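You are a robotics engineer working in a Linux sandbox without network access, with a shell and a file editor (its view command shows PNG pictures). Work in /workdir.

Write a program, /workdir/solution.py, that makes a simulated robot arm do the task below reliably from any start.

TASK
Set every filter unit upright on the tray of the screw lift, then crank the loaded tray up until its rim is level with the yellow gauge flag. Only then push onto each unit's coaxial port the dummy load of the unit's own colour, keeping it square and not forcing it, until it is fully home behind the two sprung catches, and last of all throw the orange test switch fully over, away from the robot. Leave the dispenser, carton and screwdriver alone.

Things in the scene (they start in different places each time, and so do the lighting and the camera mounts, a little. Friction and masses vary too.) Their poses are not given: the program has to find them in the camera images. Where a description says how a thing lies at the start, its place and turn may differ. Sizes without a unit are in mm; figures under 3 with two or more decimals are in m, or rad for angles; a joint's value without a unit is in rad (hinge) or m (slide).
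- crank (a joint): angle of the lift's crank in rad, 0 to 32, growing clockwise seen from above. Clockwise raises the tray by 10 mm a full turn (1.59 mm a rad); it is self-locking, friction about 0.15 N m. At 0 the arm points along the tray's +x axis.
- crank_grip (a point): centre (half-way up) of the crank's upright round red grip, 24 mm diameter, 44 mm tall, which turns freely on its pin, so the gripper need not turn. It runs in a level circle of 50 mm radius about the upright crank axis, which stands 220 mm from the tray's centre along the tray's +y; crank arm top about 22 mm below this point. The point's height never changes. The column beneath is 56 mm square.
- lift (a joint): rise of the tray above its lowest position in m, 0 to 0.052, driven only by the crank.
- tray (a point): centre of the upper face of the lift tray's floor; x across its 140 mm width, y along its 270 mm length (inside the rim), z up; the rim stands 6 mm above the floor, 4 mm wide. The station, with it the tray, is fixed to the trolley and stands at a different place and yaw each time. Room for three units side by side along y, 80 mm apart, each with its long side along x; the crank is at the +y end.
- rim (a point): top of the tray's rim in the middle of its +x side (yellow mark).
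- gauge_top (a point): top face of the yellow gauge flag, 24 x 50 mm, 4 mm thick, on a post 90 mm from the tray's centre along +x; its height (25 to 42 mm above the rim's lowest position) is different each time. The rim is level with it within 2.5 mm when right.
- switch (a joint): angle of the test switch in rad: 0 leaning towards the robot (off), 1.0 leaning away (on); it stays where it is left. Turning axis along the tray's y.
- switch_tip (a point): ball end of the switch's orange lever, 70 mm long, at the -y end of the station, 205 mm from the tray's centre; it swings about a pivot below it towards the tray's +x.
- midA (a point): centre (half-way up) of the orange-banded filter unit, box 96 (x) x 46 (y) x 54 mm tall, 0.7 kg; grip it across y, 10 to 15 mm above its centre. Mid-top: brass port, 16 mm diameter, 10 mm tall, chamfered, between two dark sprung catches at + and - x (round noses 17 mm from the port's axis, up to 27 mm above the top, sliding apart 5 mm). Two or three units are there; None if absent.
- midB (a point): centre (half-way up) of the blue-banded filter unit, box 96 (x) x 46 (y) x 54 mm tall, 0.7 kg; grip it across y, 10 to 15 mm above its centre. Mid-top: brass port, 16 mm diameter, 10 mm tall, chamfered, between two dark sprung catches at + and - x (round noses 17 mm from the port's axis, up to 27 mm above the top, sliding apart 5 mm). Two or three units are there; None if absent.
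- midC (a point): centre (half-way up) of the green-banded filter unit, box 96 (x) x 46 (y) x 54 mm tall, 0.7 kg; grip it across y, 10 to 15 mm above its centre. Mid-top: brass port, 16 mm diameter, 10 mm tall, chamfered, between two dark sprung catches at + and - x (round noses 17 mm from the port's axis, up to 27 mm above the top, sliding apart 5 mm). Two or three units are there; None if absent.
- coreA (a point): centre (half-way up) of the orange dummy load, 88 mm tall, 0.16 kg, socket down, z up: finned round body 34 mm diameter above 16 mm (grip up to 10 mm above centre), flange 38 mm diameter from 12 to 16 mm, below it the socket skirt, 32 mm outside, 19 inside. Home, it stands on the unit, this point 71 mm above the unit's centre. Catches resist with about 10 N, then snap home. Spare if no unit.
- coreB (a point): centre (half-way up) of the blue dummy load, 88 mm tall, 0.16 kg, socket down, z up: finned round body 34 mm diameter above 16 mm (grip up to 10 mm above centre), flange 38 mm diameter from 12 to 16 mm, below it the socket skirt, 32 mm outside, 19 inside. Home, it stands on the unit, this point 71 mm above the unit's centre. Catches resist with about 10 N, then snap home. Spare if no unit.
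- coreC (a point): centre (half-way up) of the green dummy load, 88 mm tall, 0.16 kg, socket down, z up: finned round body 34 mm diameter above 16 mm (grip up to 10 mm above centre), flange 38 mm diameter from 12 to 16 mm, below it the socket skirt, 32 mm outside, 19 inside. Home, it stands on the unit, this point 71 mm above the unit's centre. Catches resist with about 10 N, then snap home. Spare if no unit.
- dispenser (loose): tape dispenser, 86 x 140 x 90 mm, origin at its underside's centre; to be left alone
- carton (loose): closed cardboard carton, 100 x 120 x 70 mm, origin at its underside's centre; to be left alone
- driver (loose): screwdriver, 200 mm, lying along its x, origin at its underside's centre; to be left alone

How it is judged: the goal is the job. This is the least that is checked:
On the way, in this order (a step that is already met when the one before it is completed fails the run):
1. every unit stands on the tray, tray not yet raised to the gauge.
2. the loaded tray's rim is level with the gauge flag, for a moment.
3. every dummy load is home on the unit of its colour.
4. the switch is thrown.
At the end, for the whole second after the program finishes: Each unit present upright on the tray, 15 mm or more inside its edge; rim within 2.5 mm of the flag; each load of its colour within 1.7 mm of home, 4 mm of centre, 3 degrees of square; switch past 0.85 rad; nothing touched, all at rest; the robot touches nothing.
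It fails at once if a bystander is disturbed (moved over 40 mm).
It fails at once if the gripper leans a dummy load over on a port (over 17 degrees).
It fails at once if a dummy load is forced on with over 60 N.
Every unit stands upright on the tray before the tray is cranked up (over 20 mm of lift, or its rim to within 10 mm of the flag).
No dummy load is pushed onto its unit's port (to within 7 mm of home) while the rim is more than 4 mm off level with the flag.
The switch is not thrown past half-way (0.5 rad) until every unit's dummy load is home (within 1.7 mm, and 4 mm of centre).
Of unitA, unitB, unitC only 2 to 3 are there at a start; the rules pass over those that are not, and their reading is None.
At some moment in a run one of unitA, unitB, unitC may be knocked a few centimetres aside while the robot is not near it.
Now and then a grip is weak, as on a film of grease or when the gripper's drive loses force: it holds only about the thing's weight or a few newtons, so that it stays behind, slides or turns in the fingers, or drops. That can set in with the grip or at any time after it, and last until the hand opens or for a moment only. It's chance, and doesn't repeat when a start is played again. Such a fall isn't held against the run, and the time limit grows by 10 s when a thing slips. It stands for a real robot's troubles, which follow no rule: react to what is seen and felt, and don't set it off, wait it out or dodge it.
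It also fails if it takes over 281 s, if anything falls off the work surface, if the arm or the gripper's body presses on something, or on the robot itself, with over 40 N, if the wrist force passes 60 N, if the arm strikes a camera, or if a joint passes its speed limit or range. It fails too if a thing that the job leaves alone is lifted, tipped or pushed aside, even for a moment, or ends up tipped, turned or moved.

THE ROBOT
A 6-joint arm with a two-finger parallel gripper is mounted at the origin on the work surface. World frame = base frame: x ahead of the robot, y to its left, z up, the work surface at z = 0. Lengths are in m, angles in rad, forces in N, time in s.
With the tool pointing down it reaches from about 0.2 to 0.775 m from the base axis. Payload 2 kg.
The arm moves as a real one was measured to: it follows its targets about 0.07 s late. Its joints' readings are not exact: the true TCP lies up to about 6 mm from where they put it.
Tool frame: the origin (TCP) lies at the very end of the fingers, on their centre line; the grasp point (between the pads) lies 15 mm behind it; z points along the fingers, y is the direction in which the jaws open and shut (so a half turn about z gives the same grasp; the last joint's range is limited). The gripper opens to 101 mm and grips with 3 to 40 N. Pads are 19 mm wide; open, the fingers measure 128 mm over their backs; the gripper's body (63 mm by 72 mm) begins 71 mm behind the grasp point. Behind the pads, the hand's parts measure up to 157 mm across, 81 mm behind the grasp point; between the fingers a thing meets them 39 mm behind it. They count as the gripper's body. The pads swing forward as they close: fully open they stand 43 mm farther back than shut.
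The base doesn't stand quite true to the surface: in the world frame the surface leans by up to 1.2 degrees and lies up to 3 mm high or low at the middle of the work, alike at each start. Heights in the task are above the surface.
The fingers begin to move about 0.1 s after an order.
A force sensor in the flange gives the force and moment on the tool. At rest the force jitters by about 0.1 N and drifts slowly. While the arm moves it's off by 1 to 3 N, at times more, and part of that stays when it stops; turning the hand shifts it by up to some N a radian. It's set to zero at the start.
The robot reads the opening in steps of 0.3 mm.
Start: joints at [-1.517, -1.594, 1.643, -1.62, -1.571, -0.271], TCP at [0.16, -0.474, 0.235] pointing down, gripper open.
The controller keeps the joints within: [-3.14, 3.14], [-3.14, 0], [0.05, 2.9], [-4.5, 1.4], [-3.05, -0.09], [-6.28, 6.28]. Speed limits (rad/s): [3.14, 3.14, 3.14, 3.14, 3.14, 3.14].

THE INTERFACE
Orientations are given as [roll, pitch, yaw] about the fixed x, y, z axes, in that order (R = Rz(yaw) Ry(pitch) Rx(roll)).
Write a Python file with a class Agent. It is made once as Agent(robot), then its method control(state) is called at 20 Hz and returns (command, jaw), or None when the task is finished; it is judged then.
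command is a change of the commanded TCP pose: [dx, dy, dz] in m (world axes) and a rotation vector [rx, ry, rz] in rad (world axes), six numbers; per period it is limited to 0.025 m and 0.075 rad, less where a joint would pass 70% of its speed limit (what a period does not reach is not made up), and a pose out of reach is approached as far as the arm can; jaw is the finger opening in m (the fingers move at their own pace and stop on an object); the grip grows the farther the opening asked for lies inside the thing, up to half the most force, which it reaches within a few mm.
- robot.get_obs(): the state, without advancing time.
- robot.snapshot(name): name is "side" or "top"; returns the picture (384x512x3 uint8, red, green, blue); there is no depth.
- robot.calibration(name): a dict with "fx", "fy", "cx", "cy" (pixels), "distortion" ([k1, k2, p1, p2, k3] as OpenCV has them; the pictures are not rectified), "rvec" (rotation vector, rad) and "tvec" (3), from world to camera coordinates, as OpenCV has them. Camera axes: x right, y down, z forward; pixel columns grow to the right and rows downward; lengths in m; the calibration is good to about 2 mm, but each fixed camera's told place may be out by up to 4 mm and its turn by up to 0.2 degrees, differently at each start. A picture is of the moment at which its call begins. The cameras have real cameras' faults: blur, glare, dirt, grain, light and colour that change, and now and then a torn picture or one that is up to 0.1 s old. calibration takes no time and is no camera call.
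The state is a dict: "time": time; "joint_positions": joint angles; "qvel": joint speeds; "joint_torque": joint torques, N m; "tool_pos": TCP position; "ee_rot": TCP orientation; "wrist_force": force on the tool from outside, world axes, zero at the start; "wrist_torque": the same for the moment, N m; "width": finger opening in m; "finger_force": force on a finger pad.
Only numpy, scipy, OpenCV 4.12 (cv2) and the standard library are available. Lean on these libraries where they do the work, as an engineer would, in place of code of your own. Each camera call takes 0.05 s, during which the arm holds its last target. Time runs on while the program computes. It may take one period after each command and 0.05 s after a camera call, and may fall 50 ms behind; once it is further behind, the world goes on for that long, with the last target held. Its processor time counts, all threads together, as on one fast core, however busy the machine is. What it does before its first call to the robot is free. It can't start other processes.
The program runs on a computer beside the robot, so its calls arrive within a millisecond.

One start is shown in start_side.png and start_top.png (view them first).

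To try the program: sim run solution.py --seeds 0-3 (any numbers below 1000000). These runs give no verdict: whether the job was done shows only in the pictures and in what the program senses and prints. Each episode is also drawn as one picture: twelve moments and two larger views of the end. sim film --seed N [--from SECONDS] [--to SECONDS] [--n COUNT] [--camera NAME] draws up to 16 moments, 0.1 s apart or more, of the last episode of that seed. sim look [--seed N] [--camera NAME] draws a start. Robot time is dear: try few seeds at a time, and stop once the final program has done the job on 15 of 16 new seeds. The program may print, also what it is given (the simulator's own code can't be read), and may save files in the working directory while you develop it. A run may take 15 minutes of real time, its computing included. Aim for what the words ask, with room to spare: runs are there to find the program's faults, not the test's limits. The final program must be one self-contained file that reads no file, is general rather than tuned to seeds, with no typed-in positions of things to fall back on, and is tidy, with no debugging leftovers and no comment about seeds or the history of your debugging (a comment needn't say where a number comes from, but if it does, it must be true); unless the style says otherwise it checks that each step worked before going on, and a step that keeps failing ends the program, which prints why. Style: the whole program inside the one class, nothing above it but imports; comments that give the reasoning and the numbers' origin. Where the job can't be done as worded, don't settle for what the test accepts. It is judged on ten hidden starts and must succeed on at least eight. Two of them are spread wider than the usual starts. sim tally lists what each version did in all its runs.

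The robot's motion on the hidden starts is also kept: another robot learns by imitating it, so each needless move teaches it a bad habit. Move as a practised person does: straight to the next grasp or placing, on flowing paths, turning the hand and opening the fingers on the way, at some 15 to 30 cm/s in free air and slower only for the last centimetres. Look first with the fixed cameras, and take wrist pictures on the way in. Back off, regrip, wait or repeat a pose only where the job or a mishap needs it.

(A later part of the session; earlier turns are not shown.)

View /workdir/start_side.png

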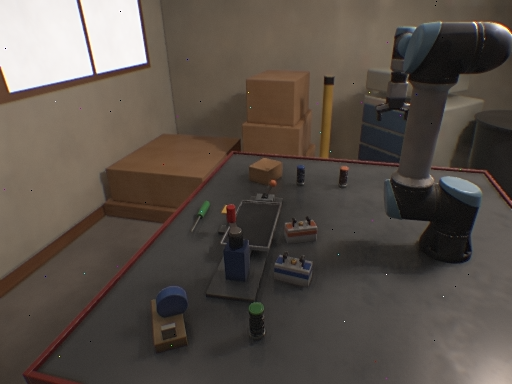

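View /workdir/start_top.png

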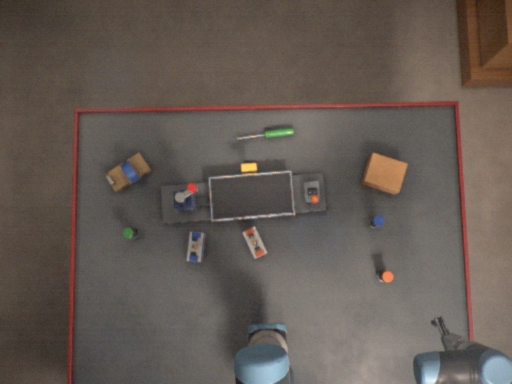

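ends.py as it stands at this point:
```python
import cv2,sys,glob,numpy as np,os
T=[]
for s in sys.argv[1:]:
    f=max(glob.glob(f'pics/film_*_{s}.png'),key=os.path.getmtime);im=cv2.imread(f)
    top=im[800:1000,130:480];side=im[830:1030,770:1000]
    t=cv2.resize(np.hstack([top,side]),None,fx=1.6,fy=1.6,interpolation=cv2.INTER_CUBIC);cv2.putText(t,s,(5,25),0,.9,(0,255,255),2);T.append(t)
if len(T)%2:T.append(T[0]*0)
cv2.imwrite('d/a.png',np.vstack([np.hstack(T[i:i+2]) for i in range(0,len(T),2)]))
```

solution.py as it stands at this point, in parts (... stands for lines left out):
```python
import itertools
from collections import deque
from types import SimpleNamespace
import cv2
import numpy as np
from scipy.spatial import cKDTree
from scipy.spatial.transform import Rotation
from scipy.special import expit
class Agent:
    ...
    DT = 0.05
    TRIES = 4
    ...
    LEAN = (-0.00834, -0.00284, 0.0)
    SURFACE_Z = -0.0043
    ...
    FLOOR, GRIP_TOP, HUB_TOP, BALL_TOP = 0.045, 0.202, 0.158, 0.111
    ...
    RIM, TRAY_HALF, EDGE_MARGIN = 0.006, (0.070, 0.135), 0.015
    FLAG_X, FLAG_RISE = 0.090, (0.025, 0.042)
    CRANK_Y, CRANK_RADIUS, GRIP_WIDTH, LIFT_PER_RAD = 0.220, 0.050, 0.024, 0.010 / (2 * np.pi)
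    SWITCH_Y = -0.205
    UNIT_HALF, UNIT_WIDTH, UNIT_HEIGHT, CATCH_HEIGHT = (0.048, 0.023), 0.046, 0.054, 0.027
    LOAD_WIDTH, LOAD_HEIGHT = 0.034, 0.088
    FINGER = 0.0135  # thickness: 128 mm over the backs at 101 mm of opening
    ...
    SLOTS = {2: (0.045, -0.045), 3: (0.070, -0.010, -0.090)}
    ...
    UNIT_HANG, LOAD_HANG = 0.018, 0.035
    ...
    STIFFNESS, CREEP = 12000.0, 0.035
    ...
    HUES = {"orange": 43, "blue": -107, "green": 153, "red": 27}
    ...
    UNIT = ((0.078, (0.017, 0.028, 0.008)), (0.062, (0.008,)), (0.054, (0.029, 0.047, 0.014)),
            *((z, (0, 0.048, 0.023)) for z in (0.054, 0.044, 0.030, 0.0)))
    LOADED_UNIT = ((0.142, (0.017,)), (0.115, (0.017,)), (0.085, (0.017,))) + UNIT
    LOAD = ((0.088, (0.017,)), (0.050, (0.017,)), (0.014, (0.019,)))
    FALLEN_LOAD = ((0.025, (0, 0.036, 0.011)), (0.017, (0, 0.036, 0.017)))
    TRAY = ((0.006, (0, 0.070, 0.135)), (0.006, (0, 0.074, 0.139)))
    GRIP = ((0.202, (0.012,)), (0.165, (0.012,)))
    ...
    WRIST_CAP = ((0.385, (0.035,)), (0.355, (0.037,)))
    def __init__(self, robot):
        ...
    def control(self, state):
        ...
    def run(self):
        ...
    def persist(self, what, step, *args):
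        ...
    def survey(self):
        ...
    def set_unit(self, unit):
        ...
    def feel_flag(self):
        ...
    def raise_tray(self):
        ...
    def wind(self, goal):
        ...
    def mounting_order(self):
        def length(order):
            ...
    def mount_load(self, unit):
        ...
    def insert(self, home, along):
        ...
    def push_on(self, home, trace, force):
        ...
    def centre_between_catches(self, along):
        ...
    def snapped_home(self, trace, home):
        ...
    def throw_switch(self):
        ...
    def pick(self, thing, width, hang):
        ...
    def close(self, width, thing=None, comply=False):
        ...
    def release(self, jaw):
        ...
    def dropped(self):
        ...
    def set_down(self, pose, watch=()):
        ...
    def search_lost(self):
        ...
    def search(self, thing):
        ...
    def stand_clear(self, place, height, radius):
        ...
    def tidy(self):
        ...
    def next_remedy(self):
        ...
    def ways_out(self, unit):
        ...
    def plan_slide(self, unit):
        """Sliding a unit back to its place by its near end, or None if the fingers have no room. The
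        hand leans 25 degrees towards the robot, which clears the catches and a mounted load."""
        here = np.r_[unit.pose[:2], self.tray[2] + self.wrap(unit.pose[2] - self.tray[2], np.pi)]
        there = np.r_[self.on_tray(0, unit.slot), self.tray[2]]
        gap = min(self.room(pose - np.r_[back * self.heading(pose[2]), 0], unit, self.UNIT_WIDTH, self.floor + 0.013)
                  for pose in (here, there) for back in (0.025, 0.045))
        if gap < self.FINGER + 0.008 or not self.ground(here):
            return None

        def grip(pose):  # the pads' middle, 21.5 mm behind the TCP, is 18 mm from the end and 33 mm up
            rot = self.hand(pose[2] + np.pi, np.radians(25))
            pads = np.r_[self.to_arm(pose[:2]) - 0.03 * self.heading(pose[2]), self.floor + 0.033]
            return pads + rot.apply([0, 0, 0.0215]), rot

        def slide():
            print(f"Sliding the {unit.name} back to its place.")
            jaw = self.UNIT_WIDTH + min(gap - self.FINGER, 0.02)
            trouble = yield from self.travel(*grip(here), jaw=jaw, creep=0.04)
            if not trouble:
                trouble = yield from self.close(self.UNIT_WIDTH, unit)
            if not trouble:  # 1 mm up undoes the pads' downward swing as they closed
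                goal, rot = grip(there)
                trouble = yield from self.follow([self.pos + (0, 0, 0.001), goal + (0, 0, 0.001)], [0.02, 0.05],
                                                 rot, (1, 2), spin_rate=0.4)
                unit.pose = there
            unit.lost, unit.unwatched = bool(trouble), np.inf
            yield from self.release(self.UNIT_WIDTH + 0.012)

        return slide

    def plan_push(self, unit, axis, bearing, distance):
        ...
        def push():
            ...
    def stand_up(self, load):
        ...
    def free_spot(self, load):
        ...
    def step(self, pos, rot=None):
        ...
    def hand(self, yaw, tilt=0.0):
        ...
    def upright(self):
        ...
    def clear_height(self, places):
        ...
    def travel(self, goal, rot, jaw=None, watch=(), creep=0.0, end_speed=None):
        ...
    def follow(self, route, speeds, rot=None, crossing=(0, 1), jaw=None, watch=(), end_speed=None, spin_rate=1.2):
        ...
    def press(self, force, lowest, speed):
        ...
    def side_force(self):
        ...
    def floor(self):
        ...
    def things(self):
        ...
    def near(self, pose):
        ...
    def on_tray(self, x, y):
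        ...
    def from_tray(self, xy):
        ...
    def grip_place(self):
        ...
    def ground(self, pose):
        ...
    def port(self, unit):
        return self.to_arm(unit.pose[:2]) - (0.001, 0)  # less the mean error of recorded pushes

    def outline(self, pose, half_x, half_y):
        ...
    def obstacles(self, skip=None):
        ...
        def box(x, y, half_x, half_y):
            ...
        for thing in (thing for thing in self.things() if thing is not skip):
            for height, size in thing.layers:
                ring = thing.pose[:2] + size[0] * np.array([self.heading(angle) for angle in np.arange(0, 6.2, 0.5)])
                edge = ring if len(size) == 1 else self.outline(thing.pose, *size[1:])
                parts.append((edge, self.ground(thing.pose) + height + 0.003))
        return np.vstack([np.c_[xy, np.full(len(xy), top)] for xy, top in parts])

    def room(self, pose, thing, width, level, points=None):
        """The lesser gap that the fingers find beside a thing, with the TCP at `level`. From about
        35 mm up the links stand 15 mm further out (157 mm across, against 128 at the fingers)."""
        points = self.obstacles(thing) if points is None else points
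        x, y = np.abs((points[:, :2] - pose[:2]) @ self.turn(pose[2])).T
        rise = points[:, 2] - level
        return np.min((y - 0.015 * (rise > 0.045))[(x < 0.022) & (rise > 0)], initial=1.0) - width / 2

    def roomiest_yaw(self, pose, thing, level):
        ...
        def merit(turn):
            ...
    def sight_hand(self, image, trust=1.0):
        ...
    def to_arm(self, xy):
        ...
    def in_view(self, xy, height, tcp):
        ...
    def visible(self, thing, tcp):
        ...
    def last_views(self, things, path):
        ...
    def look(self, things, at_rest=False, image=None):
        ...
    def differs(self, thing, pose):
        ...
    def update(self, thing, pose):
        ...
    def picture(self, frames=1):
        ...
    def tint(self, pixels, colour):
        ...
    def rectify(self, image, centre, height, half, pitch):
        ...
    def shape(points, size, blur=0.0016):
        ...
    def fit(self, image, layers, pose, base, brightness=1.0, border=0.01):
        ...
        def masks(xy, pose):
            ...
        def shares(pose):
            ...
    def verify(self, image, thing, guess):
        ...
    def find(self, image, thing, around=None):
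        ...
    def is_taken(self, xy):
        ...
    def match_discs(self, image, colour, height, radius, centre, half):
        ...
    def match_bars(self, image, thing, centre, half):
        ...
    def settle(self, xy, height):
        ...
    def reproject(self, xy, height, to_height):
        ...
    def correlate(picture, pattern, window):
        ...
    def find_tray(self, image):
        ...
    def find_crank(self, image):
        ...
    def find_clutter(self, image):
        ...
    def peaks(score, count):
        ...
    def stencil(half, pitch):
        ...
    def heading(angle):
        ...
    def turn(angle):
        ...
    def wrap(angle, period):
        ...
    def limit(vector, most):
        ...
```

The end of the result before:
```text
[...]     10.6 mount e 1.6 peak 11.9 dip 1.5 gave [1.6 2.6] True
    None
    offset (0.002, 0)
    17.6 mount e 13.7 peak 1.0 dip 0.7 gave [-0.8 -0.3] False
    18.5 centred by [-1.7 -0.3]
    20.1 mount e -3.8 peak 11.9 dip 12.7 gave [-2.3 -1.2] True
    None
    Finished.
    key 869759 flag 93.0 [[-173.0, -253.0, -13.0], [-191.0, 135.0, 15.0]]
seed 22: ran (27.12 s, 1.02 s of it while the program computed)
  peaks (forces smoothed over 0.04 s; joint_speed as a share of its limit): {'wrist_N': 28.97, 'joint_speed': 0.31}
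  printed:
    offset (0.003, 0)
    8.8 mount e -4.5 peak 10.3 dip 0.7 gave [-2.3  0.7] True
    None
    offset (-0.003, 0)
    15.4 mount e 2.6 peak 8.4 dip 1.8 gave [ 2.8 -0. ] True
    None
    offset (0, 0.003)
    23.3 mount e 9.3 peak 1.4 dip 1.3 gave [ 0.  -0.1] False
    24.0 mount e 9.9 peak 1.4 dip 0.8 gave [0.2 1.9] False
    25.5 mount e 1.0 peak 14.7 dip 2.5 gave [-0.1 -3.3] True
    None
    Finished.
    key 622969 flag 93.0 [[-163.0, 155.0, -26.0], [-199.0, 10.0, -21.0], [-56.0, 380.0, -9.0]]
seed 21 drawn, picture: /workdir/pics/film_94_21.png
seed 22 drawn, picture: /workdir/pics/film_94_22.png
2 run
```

```bash
cd /workdir && cat solution.py tail.py > dev.py; sim run dev.py --seeds 109,22,3,26 | grep -v drawn; cat > t9.py <<'E'
import pickle,numpy as np,glob,os
np.set_printoptions(precision=1,suppress=True,linewidth=250)
for f in sorted(glob.glob('d/r*.pkl'),key=os.path.getmtime)[-4:]:
    L=pickle.load(open(f,'rb'))['log'];i=0
    print(f,'q6',min(l['joint_positions'][5] for l in L),max(l['joint_positions'][5] for l in L))
    while i<len(L):
        if 'insert' in L[i]['tag']:
            j=i
            while 'insert' in L[j]['tag']: j+=1
            S=L[i:j];M=np.array([l['wrist_torque'] for l in S]);M-=M[:3].mean(0);sy=M[:,0]/.28;z=np.array([l['tcp'][2] for l in S]);a=(z-z[-1])*1e3
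            print('  %.0f'%S[0]['time'],'sy',sy[(a<10)&(a>1.2)]);i=j
        i+=1
E
python3 t9.py
```

```text
seed 109: ran (43.26 s, 1.06 s of it while the program computed)
  peaks (forces smoothed over 0.04 s; joint_speed as a share of its limit): {'wrist_N': 26.64, 'joint_speed': 0.47}
  printed:
    30.2 mount e 1.4 peak 10.0 dip 1.0 gave [1.2 0.2] True
    37.2 mount e 1.4 peak 8.0 dip -0.3 gave [ 0.6 -0.1] True
    Finished.
    key 562185 flag 79.2 [[-1.0, -46.0, -1.0], [-2.0, 47.0, -0.0]]
seed 22: ran (64.28 s, 1.23 s of it while the program computed)
  peaks (forces smoothed over 0.04 s; joint_speed as a share of its limit): {'wrist_N': 25.3, 'joint_speed': 0.33}
  printed:
    16.2 set e 0.5 dropped
    While setting the green unit on the tray: dropped.
    16.2 search green unit
    42.2 mount e 1.4 peak 8.5 dip -0.1 gave [0.5 0.4] True
    49.5 mount e 1.2 peak 8.2 dip 2.2 gave [ 1.  -0.9] True
    58.2 mount e 1.3 peak 11.1 dip 1.5 gave [-1.3 -0.4] True
    Finished.
    key 622969 flag 90.7 [[0.0, -10.0, -1.0], [-1.0, 69.0, -2.0], [1.0, -91.0, 1.0]]
seed 3: ran (66.14 s, 1.04 s of it while the program computed)
  peaks (forces smoothed over 0.04 s; joint_speed as a share of its limit): {'wrist_N': 25.44, 'joint_speed': 0.5}
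  printed:
    35.5 tray frame [-15. 107.] -1
    The green unit has moved 42 mm.
    38.3 mount e 1.5 peak 6.3 dip -0.1 gave [-0.4  0.1] True
    Pushing the green unit 15 mm.
    45.4 tray frame [  0. 106.] -1
    The green unit has moved 15 mm.
    52.3 mount e 1.6 peak 6.0 dip 0.5 gave [ 0.1 -0.4] True
    60.0 mount e 1.6 peak 6.8 dip -0.0 gave [-0.4 -0.2] True
    Stopped: the green unit could be got only 6 mm inside the rim.
    key 571571 flag 84.0 [[0.0, -92.0, 0.0], [-1.0, -12.0, -1.0], [0.0, 106.0, -1.0]]
seed 26: ran (46.75 s, 1.05 s of it while the program computed)
  peaks (forces smoothed over 0.04 s; joint_speed as a share of its limit): {'wrist_N': 24.93, 'joint_speed': 0.51}
  printed:
    33.1 mount e 1.2 peak 7.6 dip 1.4 gave [0.6 0.1] True
    40.7 mount e 1.8 peak 7.6 dip 2.0 gave [-0.7 -1.1] True
    Finished.
    key 229989 flag 87.3 [[-1.0, -44.0, -0.0], [-2.0, 46.0, -0.0]]
4 run
d/r562185.pkl q6 -0.538944 1.7468160000000001
  28 sy [-0.1 -0.1 -0.1 -0.1 -0.1  0.   0.1]
  35 sy [-0.1 -0.1 -0.   0.1 -0.  -0.1  0. ]
d/r229989.pkl q6 -0.7726080000000001 1.222776
  31 sy [-0.1  0.1  0.1  0.  -0.5 -0.8]
  39 sy [-0.  -0.1 -0.  -0.1 -0.8 -2.7 -3. ]
d/r571571.pkl q6 -2.51568 0.306072
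  37 sy [-0.1  0.   0.1  0.   0.   0.4  0.6]
  51 sy [-0.   0.   0.  -0.  -0.3 -1.3 -1.5]
  58 sy [ 0.1 -0.   0.   0.  -0.6 -1.3 -1.2]
d/r622969.pkl q6 -2.667276 0.517092
  40 sy [-0.1 -0.1 -0.1  0.  -0.   0.1  0.2]
  48 sy [-0.1 -0.1 -0.   0.  -0.8 -3.1 -4. ]
  56 sy [-0.1 -0.   0.  -0.  -0.7 -1.5 -1.4]
```

View /workdir/pics/film_95_3.png

```bash
cd /workdir && ls -t pics | head -5; python3 ends.py 3
```

```text
The path /workdir/pics/film_95_3.png does not exist. Please provide a valid path.
```

```text
film_98_109.png
film_98_26.png
film_98_22.png
film_98_3.png
film_94_22.png
```

View /workdir/d/a.png

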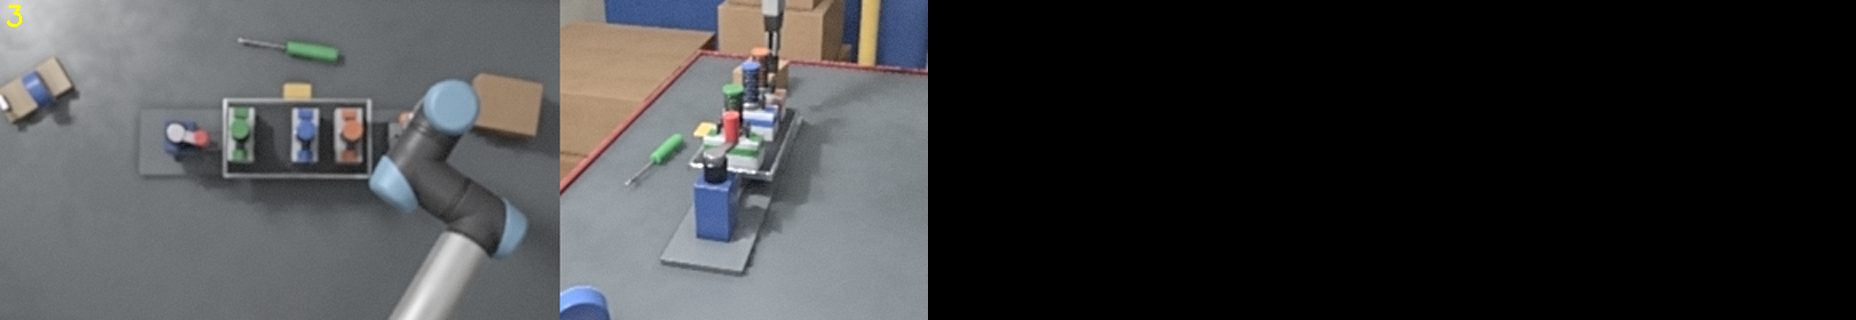

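```bash
cd /workdir && cat > e7.py <<'E'
exec(open('ed.py').read())
R('''        gap = min(self.room(pose - np.r_[back * self.heading(pose[2]), 0], unit, self.UNIT_WIDTH, self.floor + 0.013)
                  for pose in (here, there) for back in (0.025, 0.045))
''','''        # The fingers come down 25 mm from the unit's middle; the lean puts the wider links further back.
        gap = min(self.room(pose - np.r_[back * self.heading(pose[2]), 0], unit, self.UNIT_WIDTH,
                            self.floor + 0.013, links=links)
                  for pose in (here, there) for back, links in ((0.025, 0), (0.048, 0.015)))
''')
R("def room(self, pose, thing, width, level, points=None):","def room(self, pose, thing, width, level, points=None, links=0.015):")
R("(y - 0.015 * (rise > 0.045))","(y - links * (rise > 0.045))")
R("From about\n        35 mm up the links","From about\n        45 mm up the links")
R("self.to_arm(unit.pose[:2]) - (0.001, 0)  # less","self.to_arm(unit.pose[:2]) - (0.001, 0.0007)  # less")
W()
E
python3 e7.py; awk 'length>120{print FILENAME": "FNR}' solution.py; cat solution.py tail.py > dev.py; sim run dev.py --seeds 3 | grep -v drawn; python3 t9.py | tail -4
```

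```bash
cd /workdir && sed -n 232,345p solution.py
```

```text
seed 3: ran (65.34 s, 1.04 s of it while the program computed)
  peaks (forces smoothed over 0.04 s; joint_speed as a share of its limit): {'wrist_N': 26.38, 'joint_speed': 0.53}
  printed:
    35.5 tray frame [-15. 107.] -1
    The green unit has moved 42 mm.
    38.3 mount e 1.6 peak 6.1 dip 0.5 gave [-0.3  0.7] True
    Sliding the green unit back to its place.
    51.4 mount e 1.5 peak 6.1 dip -0.6 gave [0.  0.1] True
    59.2 mount e 1.4 peak 6.3 dip -0.9 gave [-0.5  0. ] True
    Finished.
    key 571571 flag 84.0 [[0.0, -92.0, 0.0], [-0.0, -12.0, 0.0], [-1.0, 68.0, 0.0]]
1 run
d/r571571.pkl q6 -2.515728 0.30603600000000003
  37 sy [-0.1  0.   0.1  0.1  0.5  1.7  2.2]
  50 sy [-0.   0.   0.1  0.  -0.  -0.3 -0.2]
  57 sy [ 0.  -0.  -0.  -0.  -0.1 -0.   0. ]
```

```text

    def mount_load(self, unit):
        load = self.loads[unit.colour]
        trouble = yield from self.pick(load, self.LOAD_WIDTH, self.LOAD_HANG)
        if trouble:
            return trouble
        home = self.floor + self.UNIT_HEIGHT + self.LOAD_HANG
        for _ in range(self.TRIES):
            yield from self.search_lost()
            # The jaws are in line with the catches. A catch that meets the flange first then tips the
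            # load against a pad; with the jaws across, only friction would keep it square.
            rot = self.hand(self.roomiest_yaw(unit.pose + (0, 0, np.pi / 2), unit, home))
            spot = self.port(unit) - rot.apply(self.in_hand)[:2]
            trouble = yield from self.travel([*spot, home + self.CATCH_HEIGHT + 0.003], rot,
                                             watch=self.near(unit.pose), end_speed=0.03)
            if trouble != "moved":
                break
        if trouble in (None, "blocked"):
            trouble = yield from self.insert(home, np.r_[self.heading(unit.pose[2]), 0])
        if not trouble:
            unit.layers, unit.unwatched = self.LOADED_UNIT, 0.0
            del self.loads[unit.colour]
            yield from self.release(self.LOAD_WIDTH + 0.016)
        elif self.held:  # put it back, to start afresh from a new look and a new grip
            yield from self.follow([self.pos + (0, 0, 0.025)], [0.05])
            yield from self.set_down(self.picked_at)
            load.lost = unit.lost = True
        return trouble

    def insert(self, home, along):
        """Pushes the load on. In trials it stuck only when about 3 mm off centre: along the unit on one
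        catch, 14 mm above home, and across the unit on the port's rim, 9 mm above home."""
        self.zero, trace = np.mean(list(self.forces)[-2:], axis=0), []
        hops, centred = [0.0025, -0.005], False
        while True:
            trouble = yield from self.push_on(home, trace, 17 if centred else 12)
            if trouble or self.snapped_home(trace, home):
                return trouble
            if self.contact_z > home + 0.0115 and not centred:
                centred = True
                yield from self.centre_between_catches(along)
            elif self.contact_z < home + 0.0115 and hops:
                aside = self.pos + (0, 0, 0.0015) + hops.pop(0) * np.cross((0, 0, 1), along)
                yield from self.follow([self.pos + (0, 0, 0.0015), aside], [0.02, 0.02])
            else:
                return "it did not snap home"

    def push_on(self, home, trace, force):
        """Sinks, giving way sideways, slowest where the flange meets the catches, until stopped by
        `force`, or by 24 N near home. In a weak grip the load slides up about 5 mm, until the hand's
        links meet its cap and push it home."""
        while (above := self.tcp[2] - home) > -0.012:
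            felt = self.forces[-1][2] - self.zero[2]
            if felt > (force if above > 0.006 else 24):
                self.contact_z = self.tcp[2] + felt / self.STIFFNESS
                yield self.step([*self.pos[:2], self.contact_z])
                return None
            trace.append((self.tcp[2], felt))
            speed = (0.012 if 0.011 < above < 0.018 else 0.025) * np.clip(1.2 - felt / 24, 0.3, 1)
            give = np.clip(1.3e-4 * self.side_force(), -4e-4, 4e-4) * (felt < 12)
            yield self.step(self.pos + (*give, -speed * self.DT))
            if self.dropped():
                return "dropped"
        return "no stop was felt"

    def centre_between_catches(self, along):
        """Lifts the flange clear and feels for each catch with the skirt; a catch yields at 2 N."""
        start, touches = np.r_[self.pos[:2], self.tcp[2] + 0.005], []
        for _ in range(3):
            yield self.step(start)
        along = along * np.copysign(1, self.side_force() @ along[:2])  # first away from one it may touch
        for way in (along, -along):
            while (self.pos - start) @ way < 0.009:
                yield self.step(self.pos + 0.0008 * way)
                if self.side_force() @ way[:2] < -0.7:
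                    touches.append((self.tcp - start) @ along)
                    break
        middle = start + along * (np.mean(touches) if len(touches) == 2 else 0)
        for _ in range(2):
            yield self.step(middle)

    def snapped_home(self, trace, home):
        """In recorded pushes the catches dragged with 2 N or more from 11 to 5 mm above home and let go
        3 mm above it; before a load stuck there was under 1 N. The letting go counts even if the stop
        is too high, for the load may have slid down in the fingers, or the unit may ride on the rim."""
        heights, forces = np.array(trace).reshape(-1, 2).T
        above = heights - self.contact_z
        drag = forces[(above > 0.005) & (above < 0.011)]
        let_go = forces[(above > 0) & (above < 0.004)].min(initial=np.inf) < 2.2
        return len(drag) > 0 and np.median(drag) > 1.4 and (let_go or self.contact_z < home + 0.004)

    def throw_switch(self):
        """Pushes the ball with the shut fingers. It is met 8 mm into the stroke and travels 67 mm
        (70 mm of lever through 1 rad), so the stop is due at 75 mm."""
        ahead = np.r_[self.heading(self.tray[2]), 0]
        start = np.r_[self.to_arm(self.on_tray(-0.066, self.SWITCH_Y)), self.BALL_TOP - 0.019]
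        trouble = yield from self.travel(start, self.hand(self.tray[2]), jaw=0.0)
        self.look(self.units)
        if trouble or any(unit.lost for unit in self.units) or self.next_remedy():
            return trouble or "a unit has to be seen to first"
        self.zero, gone = self.forces[-1], 0.0
        while gone < 0.088 and self.side_force() @ ahead[:2] > -8:  # the lever itself takes 3 N
            speed = np.interp(gone, (0, 0.01, 0.058, 0.068), (0.04, 0.09, 0.09, 0.02))
            yield self.step(self.pos + ahead * speed * self.DT)
            gone = (self.tcp - start) @ ahead
        yield from self.follow([self.pos - 0.010 * ahead, self.pos - 0.015 * ahead + (0, 0, 0.04)], [0.08, 0.15])
        return None if 0.068 < gone < 0.088 else "its stop was not felt where it should be"

    # ---------------------------------------------------------------- gripping and setting down

    def pick(self, thing, width, hang):
        for _ in range(self.TRIES):
            yield from self.tidy()
            if thing.layers is self.FALLEN_LOAD:
```

```bash
cd /workdir && md5sum solution.py; sim run solution.py --seeds 200-203 | grep -v drawn; python3 ends.py 200 201 202 203
```

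View /workdir/d/a.png

```text
048f997eaf5c1529d6b216cfbdebcec5  solution.py
seed 200: ran (46.01 s, 1.01 s of it while the program computed)
  peaks (forces smoothed over 0.04 s; joint_speed as a share of its limit): {'wrist_N': 25.78, 'joint_speed': 0.48}
  printed:
    Finished.
seed 201: ran (47.39 s, 0.99 s of it while the program computed)
  peaks (forces smoothed over 0.04 s; joint_speed as a share of its limit): {'wrist_N': 26.45, 'joint_speed': 0.3}
  printed:
    The green unit has moved 49 mm.
    Sliding the green unit back to its place.
    Finished.
seed 202: ran (67.61 s, 1.11 s of it while the program computed)
  peaks (forces smoothed over 0.04 s; joint_speed as a share of its limit): {'wrist_N': 25.15, 'joint_speed': 0.52}
  printed:
    The orange unit has moved 40 mm.
    The green unit has moved 14 mm.
    Pushing the orange unit 8 mm.
    The orange unit has moved 10 mm.
    Finished.
seed 203: ran (51.21 s, 1.01 s of it while the program computed)
  peaks (forces smoothed over 0.04 s; joint_speed as a share of its limit): {'wrist_N': 25.48, 'joint_speed': 0.47}
  printed:
    The blue unit has moved 19 mm.
    Sliding the blue unit back to its place.
    Finished.
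4 run
```

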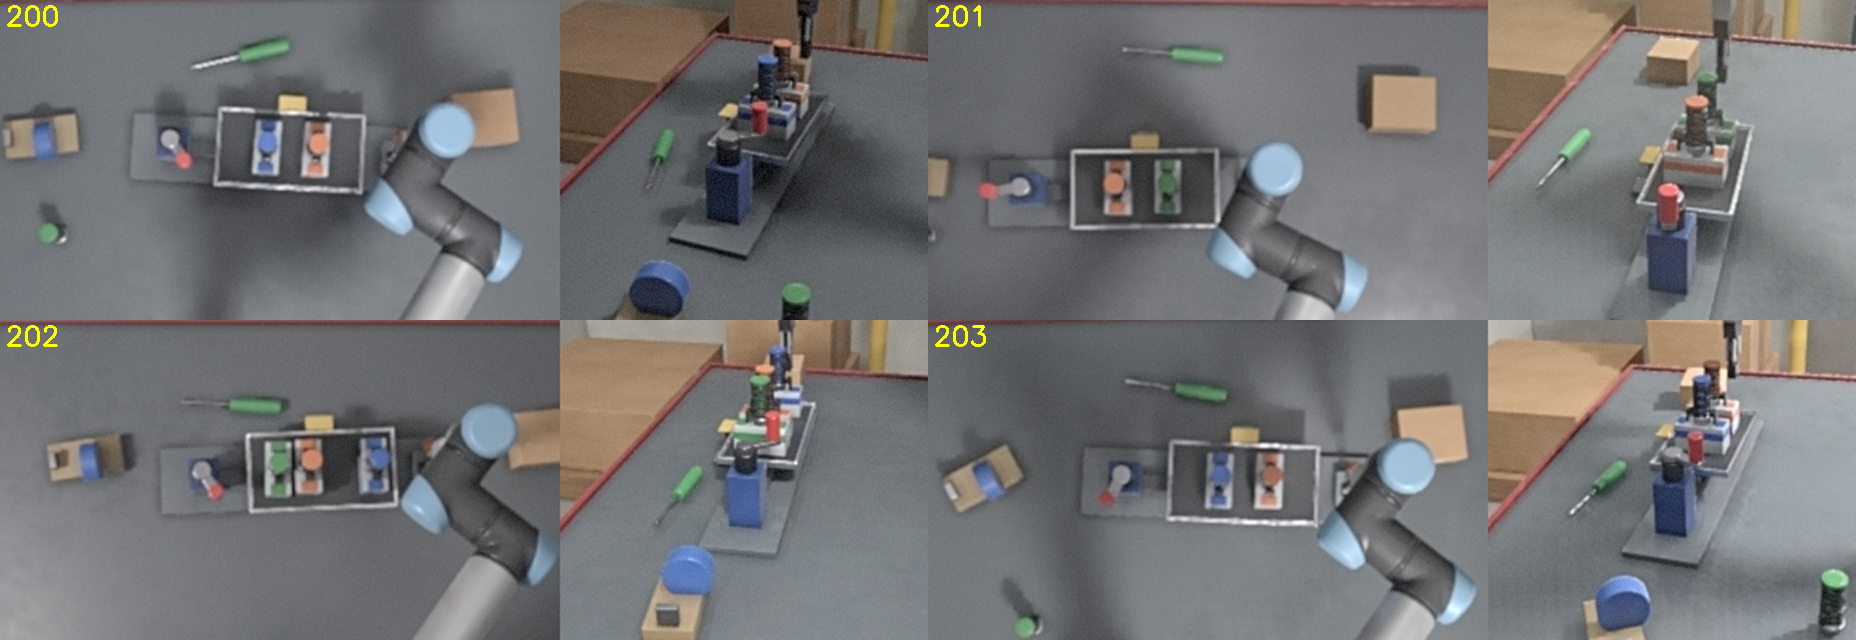

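```bash
cd /workdir && sim run solution.py --seeds 204-207 | grep -v drawn; python3 ends.py 204 205 206 207
```

View /workdir/d/a.png

```text
seed 204: ran (49.35 s, 1.0 s of it while the program computed)
  peaks (forces smoothed over 0.04 s; joint_speed as a share of its limit): {'wrist_N': 27.72, 'joint_speed': 0.47}
  printed:
    The blue unit has moved 31 mm.
    Sliding the blue unit back to its place.
    Finished.
seed 205: ran (50.94 s, 0.94 s of it while the program computed)
  peaks (forces smoothed over 0.04 s; joint_speed as a share of its limit): {'wrist_N': 24.92, 'joint_speed': 0.49}
  printed:
    The orange unit has moved 35 mm.
    Pushing the orange unit 18 mm.
    The orange unit has moved 17 mm.
    Finished.
seed 206: ran (60.63 s, 0.98 s of it while the program computed)
  peaks (forces smoothed over 0.04 s; joint_speed as a share of its limit): {'wrist_N': 24.95, 'joint_speed': 0.33}
  printed:
    Finished.
seed 207: ran (54.68 s, 1.08 s of it while the program computed)
  peaks (forces smoothed over 0.04 s; joint_speed as a share of its limit): {'wrist_N': 22.05, 'joint_speed': 0.3}
  printed:
    The blue unit has moved 36 mm.
    Pushing the blue unit 22 mm.
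    The blue unit has moved 21 mm.
    Finished.
4 run
```

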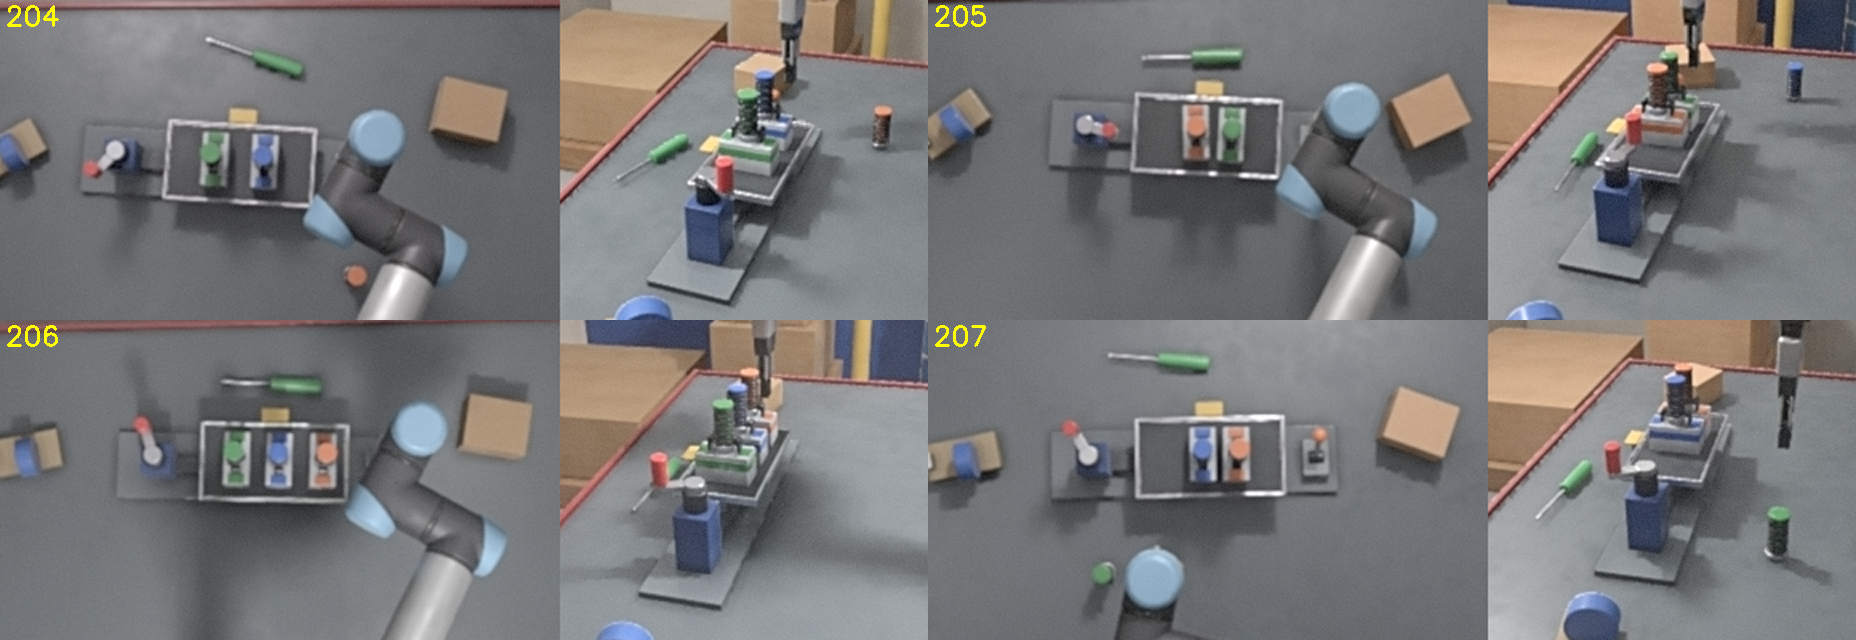

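```bash
cd /workdir && sim run solution.py --seeds 208-211 | grep -v drawn; python3 ends.py 208 209 210 211
```

View /workdir/d/a.png

```text
seed 208: ran (71.76 s, 1.31 s of it while the program computed)
  peaks (forces smoothed over 0.04 s; joint_speed as a share of its limit): {'wrist_N': 26.7, 'joint_speed': 0.5}
  printed:
    The orange unit has moved 34 mm.
    Pushing the orange unit 16 mm.
    The orange unit has moved 18 mm.
    While mounting the orange load: dropped.
    Finished.
seed 209: ran (50.06 s, 1.26 s of it while the program computed)
  peaks (forces smoothed over 0.04 s; joint_speed as a share of its limit): {'wrist_N': 23.4, 'joint_speed': 0.33}
  printed:
    While mounting the orange load: dropped.
    Finished.
seed 210: ran (65.63 s, 0.98 s of it while the program computed)
  peaks (forces smoothed over 0.04 s; joint_speed as a share of its limit): {'wrist_N': 27.92, 'joint_speed': 0.4}
  printed:
    The green unit has moved 4 mm.
    The orange unit has moved 10 mm.
    The blue unit has moved 40 mm.
    Pushing the blue unit 9 mm.
    The blue unit has moved 8 mm.
    Finished.
seed 211: ran (73.11 s, 2.61 s of it while the program computed)
  peaks (forces smoothed over 0.04 s; joint_speed as a share of its limit): {'wrist_N': 26.12, 'joint_speed': 0.48}
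  printed:
    The blue unit has moved 4 mm.
    The green unit has moved 38 mm.
    Pushing the green unit 8 mm.
    The green unit has moved 12 mm.
    Finished.
4 run
```

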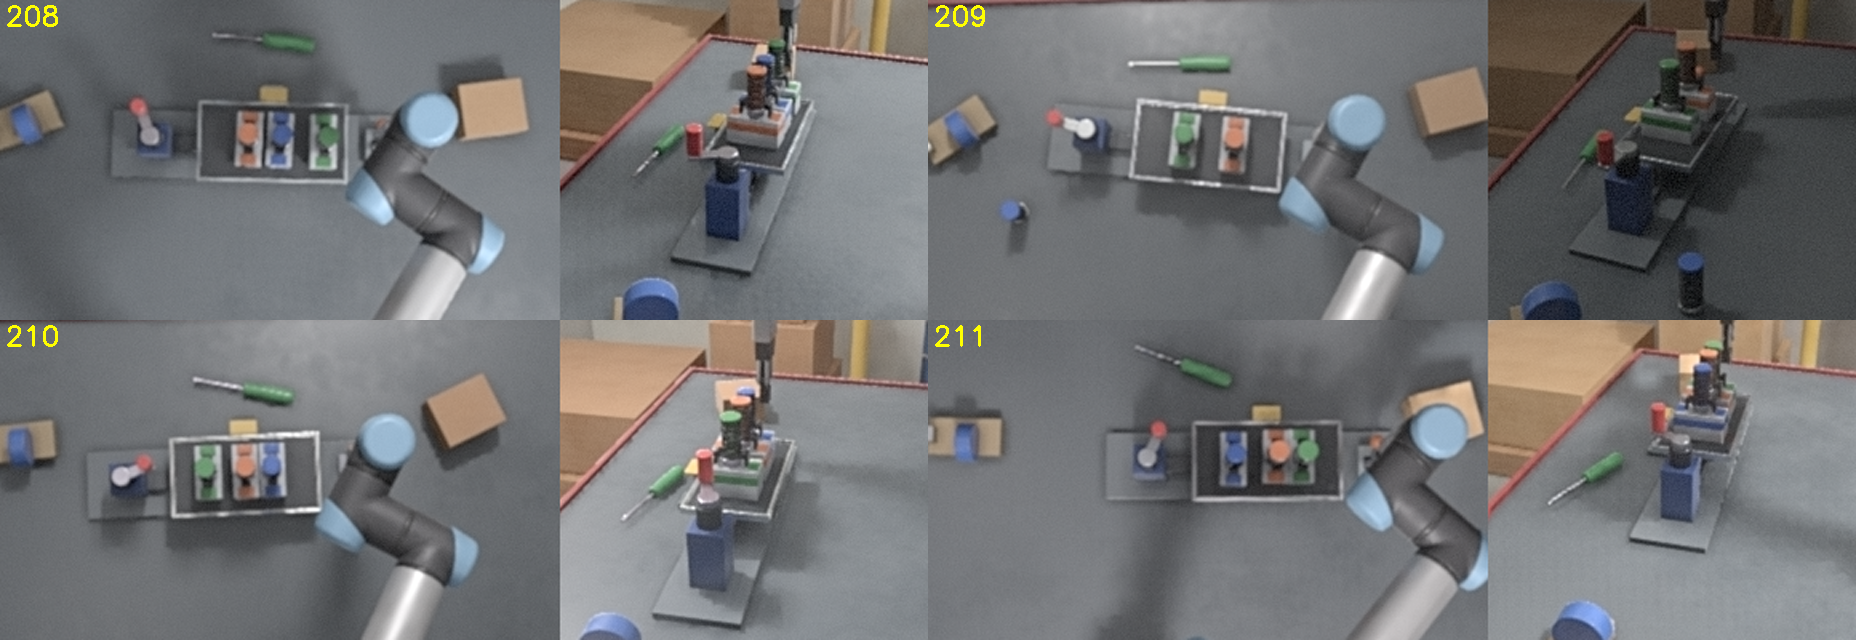

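```bash
cd /workdir && sim run solution.py --seeds 212-215 | grep -v drawn; python3 ends.py 212 213 214 215; sim tally | tail -12; md5sum solution.py
```

View /workdir/d/a.png

```text
seed 212: ran (61.32 s, 1.02 s of it while the program computed)
  peaks (forces smoothed over 0.04 s; joint_speed as a share of its limit): {'wrist_N': 26.49, 'joint_speed': 0.33}
  printed:
    Finished.
seed 213: ran (45.44 s, 0.99 s of it while the program computed)
  peaks (forces smoothed over 0.04 s; joint_speed as a share of its limit): {'wrist_N': 24.79, 'joint_speed': 0.32}
  printed:
    Finished.
seed 214: ran (50.32 s, 0.92 s of it while the program computed)
  peaks (forces smoothed over 0.04 s; joint_speed as a share of its limit): {'wrist_N': 23.65, 'joint_speed': 0.54}
  printed:
    The blue unit has moved 4 mm.
    The blue unit has moved 19 mm.
    Sliding the blue unit back to its place.
    Finished.
seed 215: ran (44.98 s, 0.92 s of it while the program computed)
  peaks (forces smoothed over 0.04 s; joint_speed as a share of its limit): {'wrist_N': 23.54, 'joint_speed': 0.53}
  printed:
    Finished.
4 run
version 18, pb.py: 2 runs, on seeds 21-22; peak wrist force 27 N, highest fall 0 mm, largest shift of a thing to be left alone 0 mm
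version 19, dev.py: 4 runs, on seeds 21-22,24-25; peak wrist force 26 N, highest fall 1 mm, largest shift of a thing to be left alone 0 mm
version 20, pb.py: 2 runs, on seeds 21,25; peak wrist force 22 N, highest fall 0 mm, largest shift of a thing to be left alone 0 mm
version 21, solution.py: 12 runs, on seeds 100-111; peak wrist force 27 N, highest fall 13 mm, largest shift of a thing to be left alone 0 mm
version 22, dev.py: 1 runs, on seeds 109; peak wrist force 26 N, highest fall 0 mm, largest shift of a thing to be left alone 0 mm
version 23, pb.py: 1 runs, on seeds 22; peak wrist force 8 N, highest fall 36 mm, largest shift of a thing to be left alone 0 mm
version 24, pb.py: 1 runs, on seeds 22; peak wrist force 4 N, highest fall 0 mm, largest shift of a thing to be left alone 0 mm
version 25, pb.py: 2 runs, on seeds 21-22; peak wrist force 28 N, highest fall 0 mm, largest shift of a thing to be left alone 0 mm
version 26, pb.py: 2 runs, on seeds 21-22; peak wrist force 29 N, highest fall 0 mm, largest shift of a thing to be left alone 0 mm
version 27, dev.py: 4 runs, on seeds 3,22,26,109; peak wrist force 27 N, highest fall 1 mm, largest shift of a thing to be left alone 0 mm
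version 28, dev.py: 1 runs, on seeds 3; peak wrist force 26 N, highest fall 1 mm, largest shift of a thing to be left alone 0 mm
version 29, solution.py as it stands: 16 runs, on seeds 200-215; peak wrist force 28 N, highest fall 1 mm, largest shift of a thing to be left alone 0 mm
048f997eaf5c1529d6b216cfbdebcec5  solution.py
```

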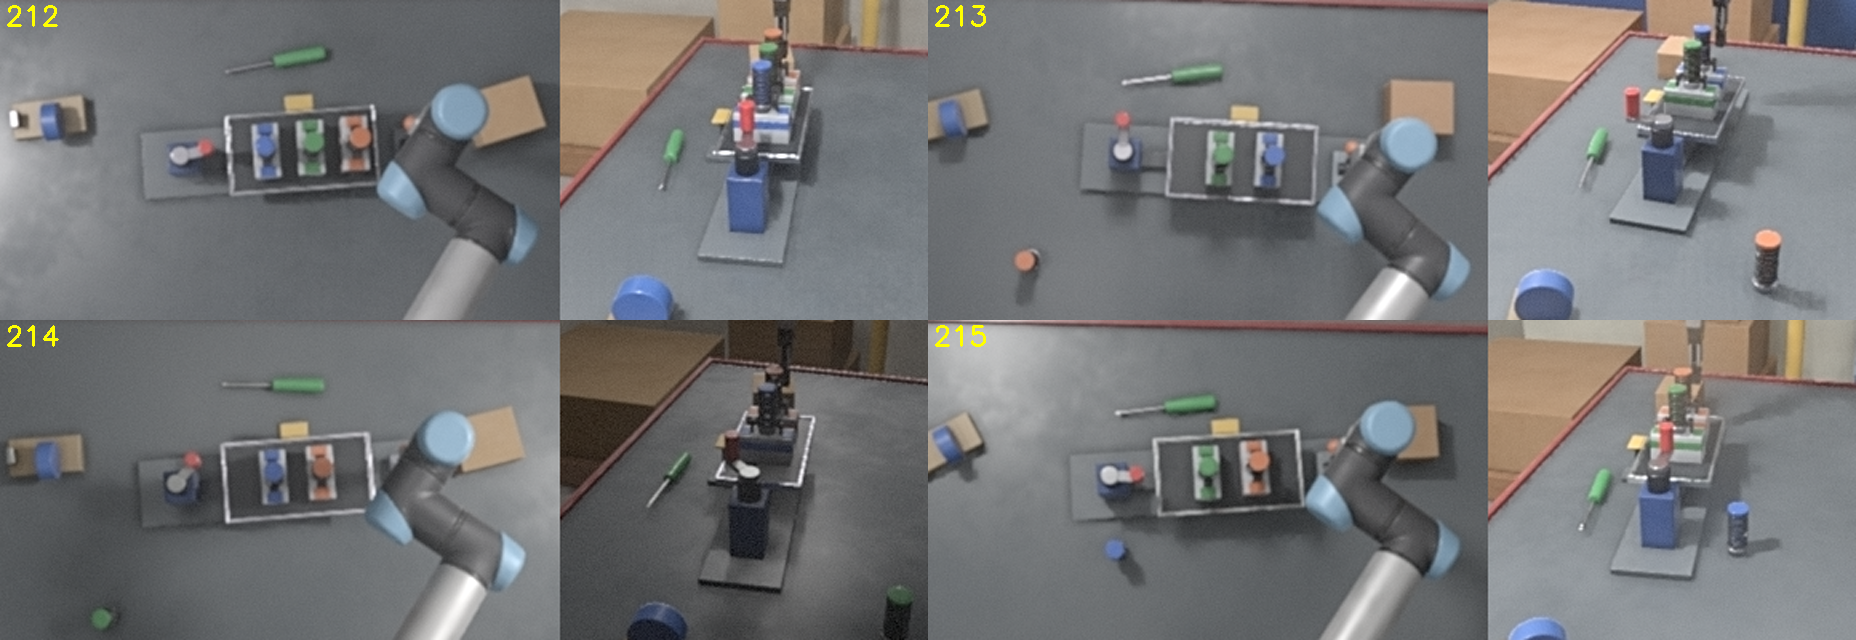

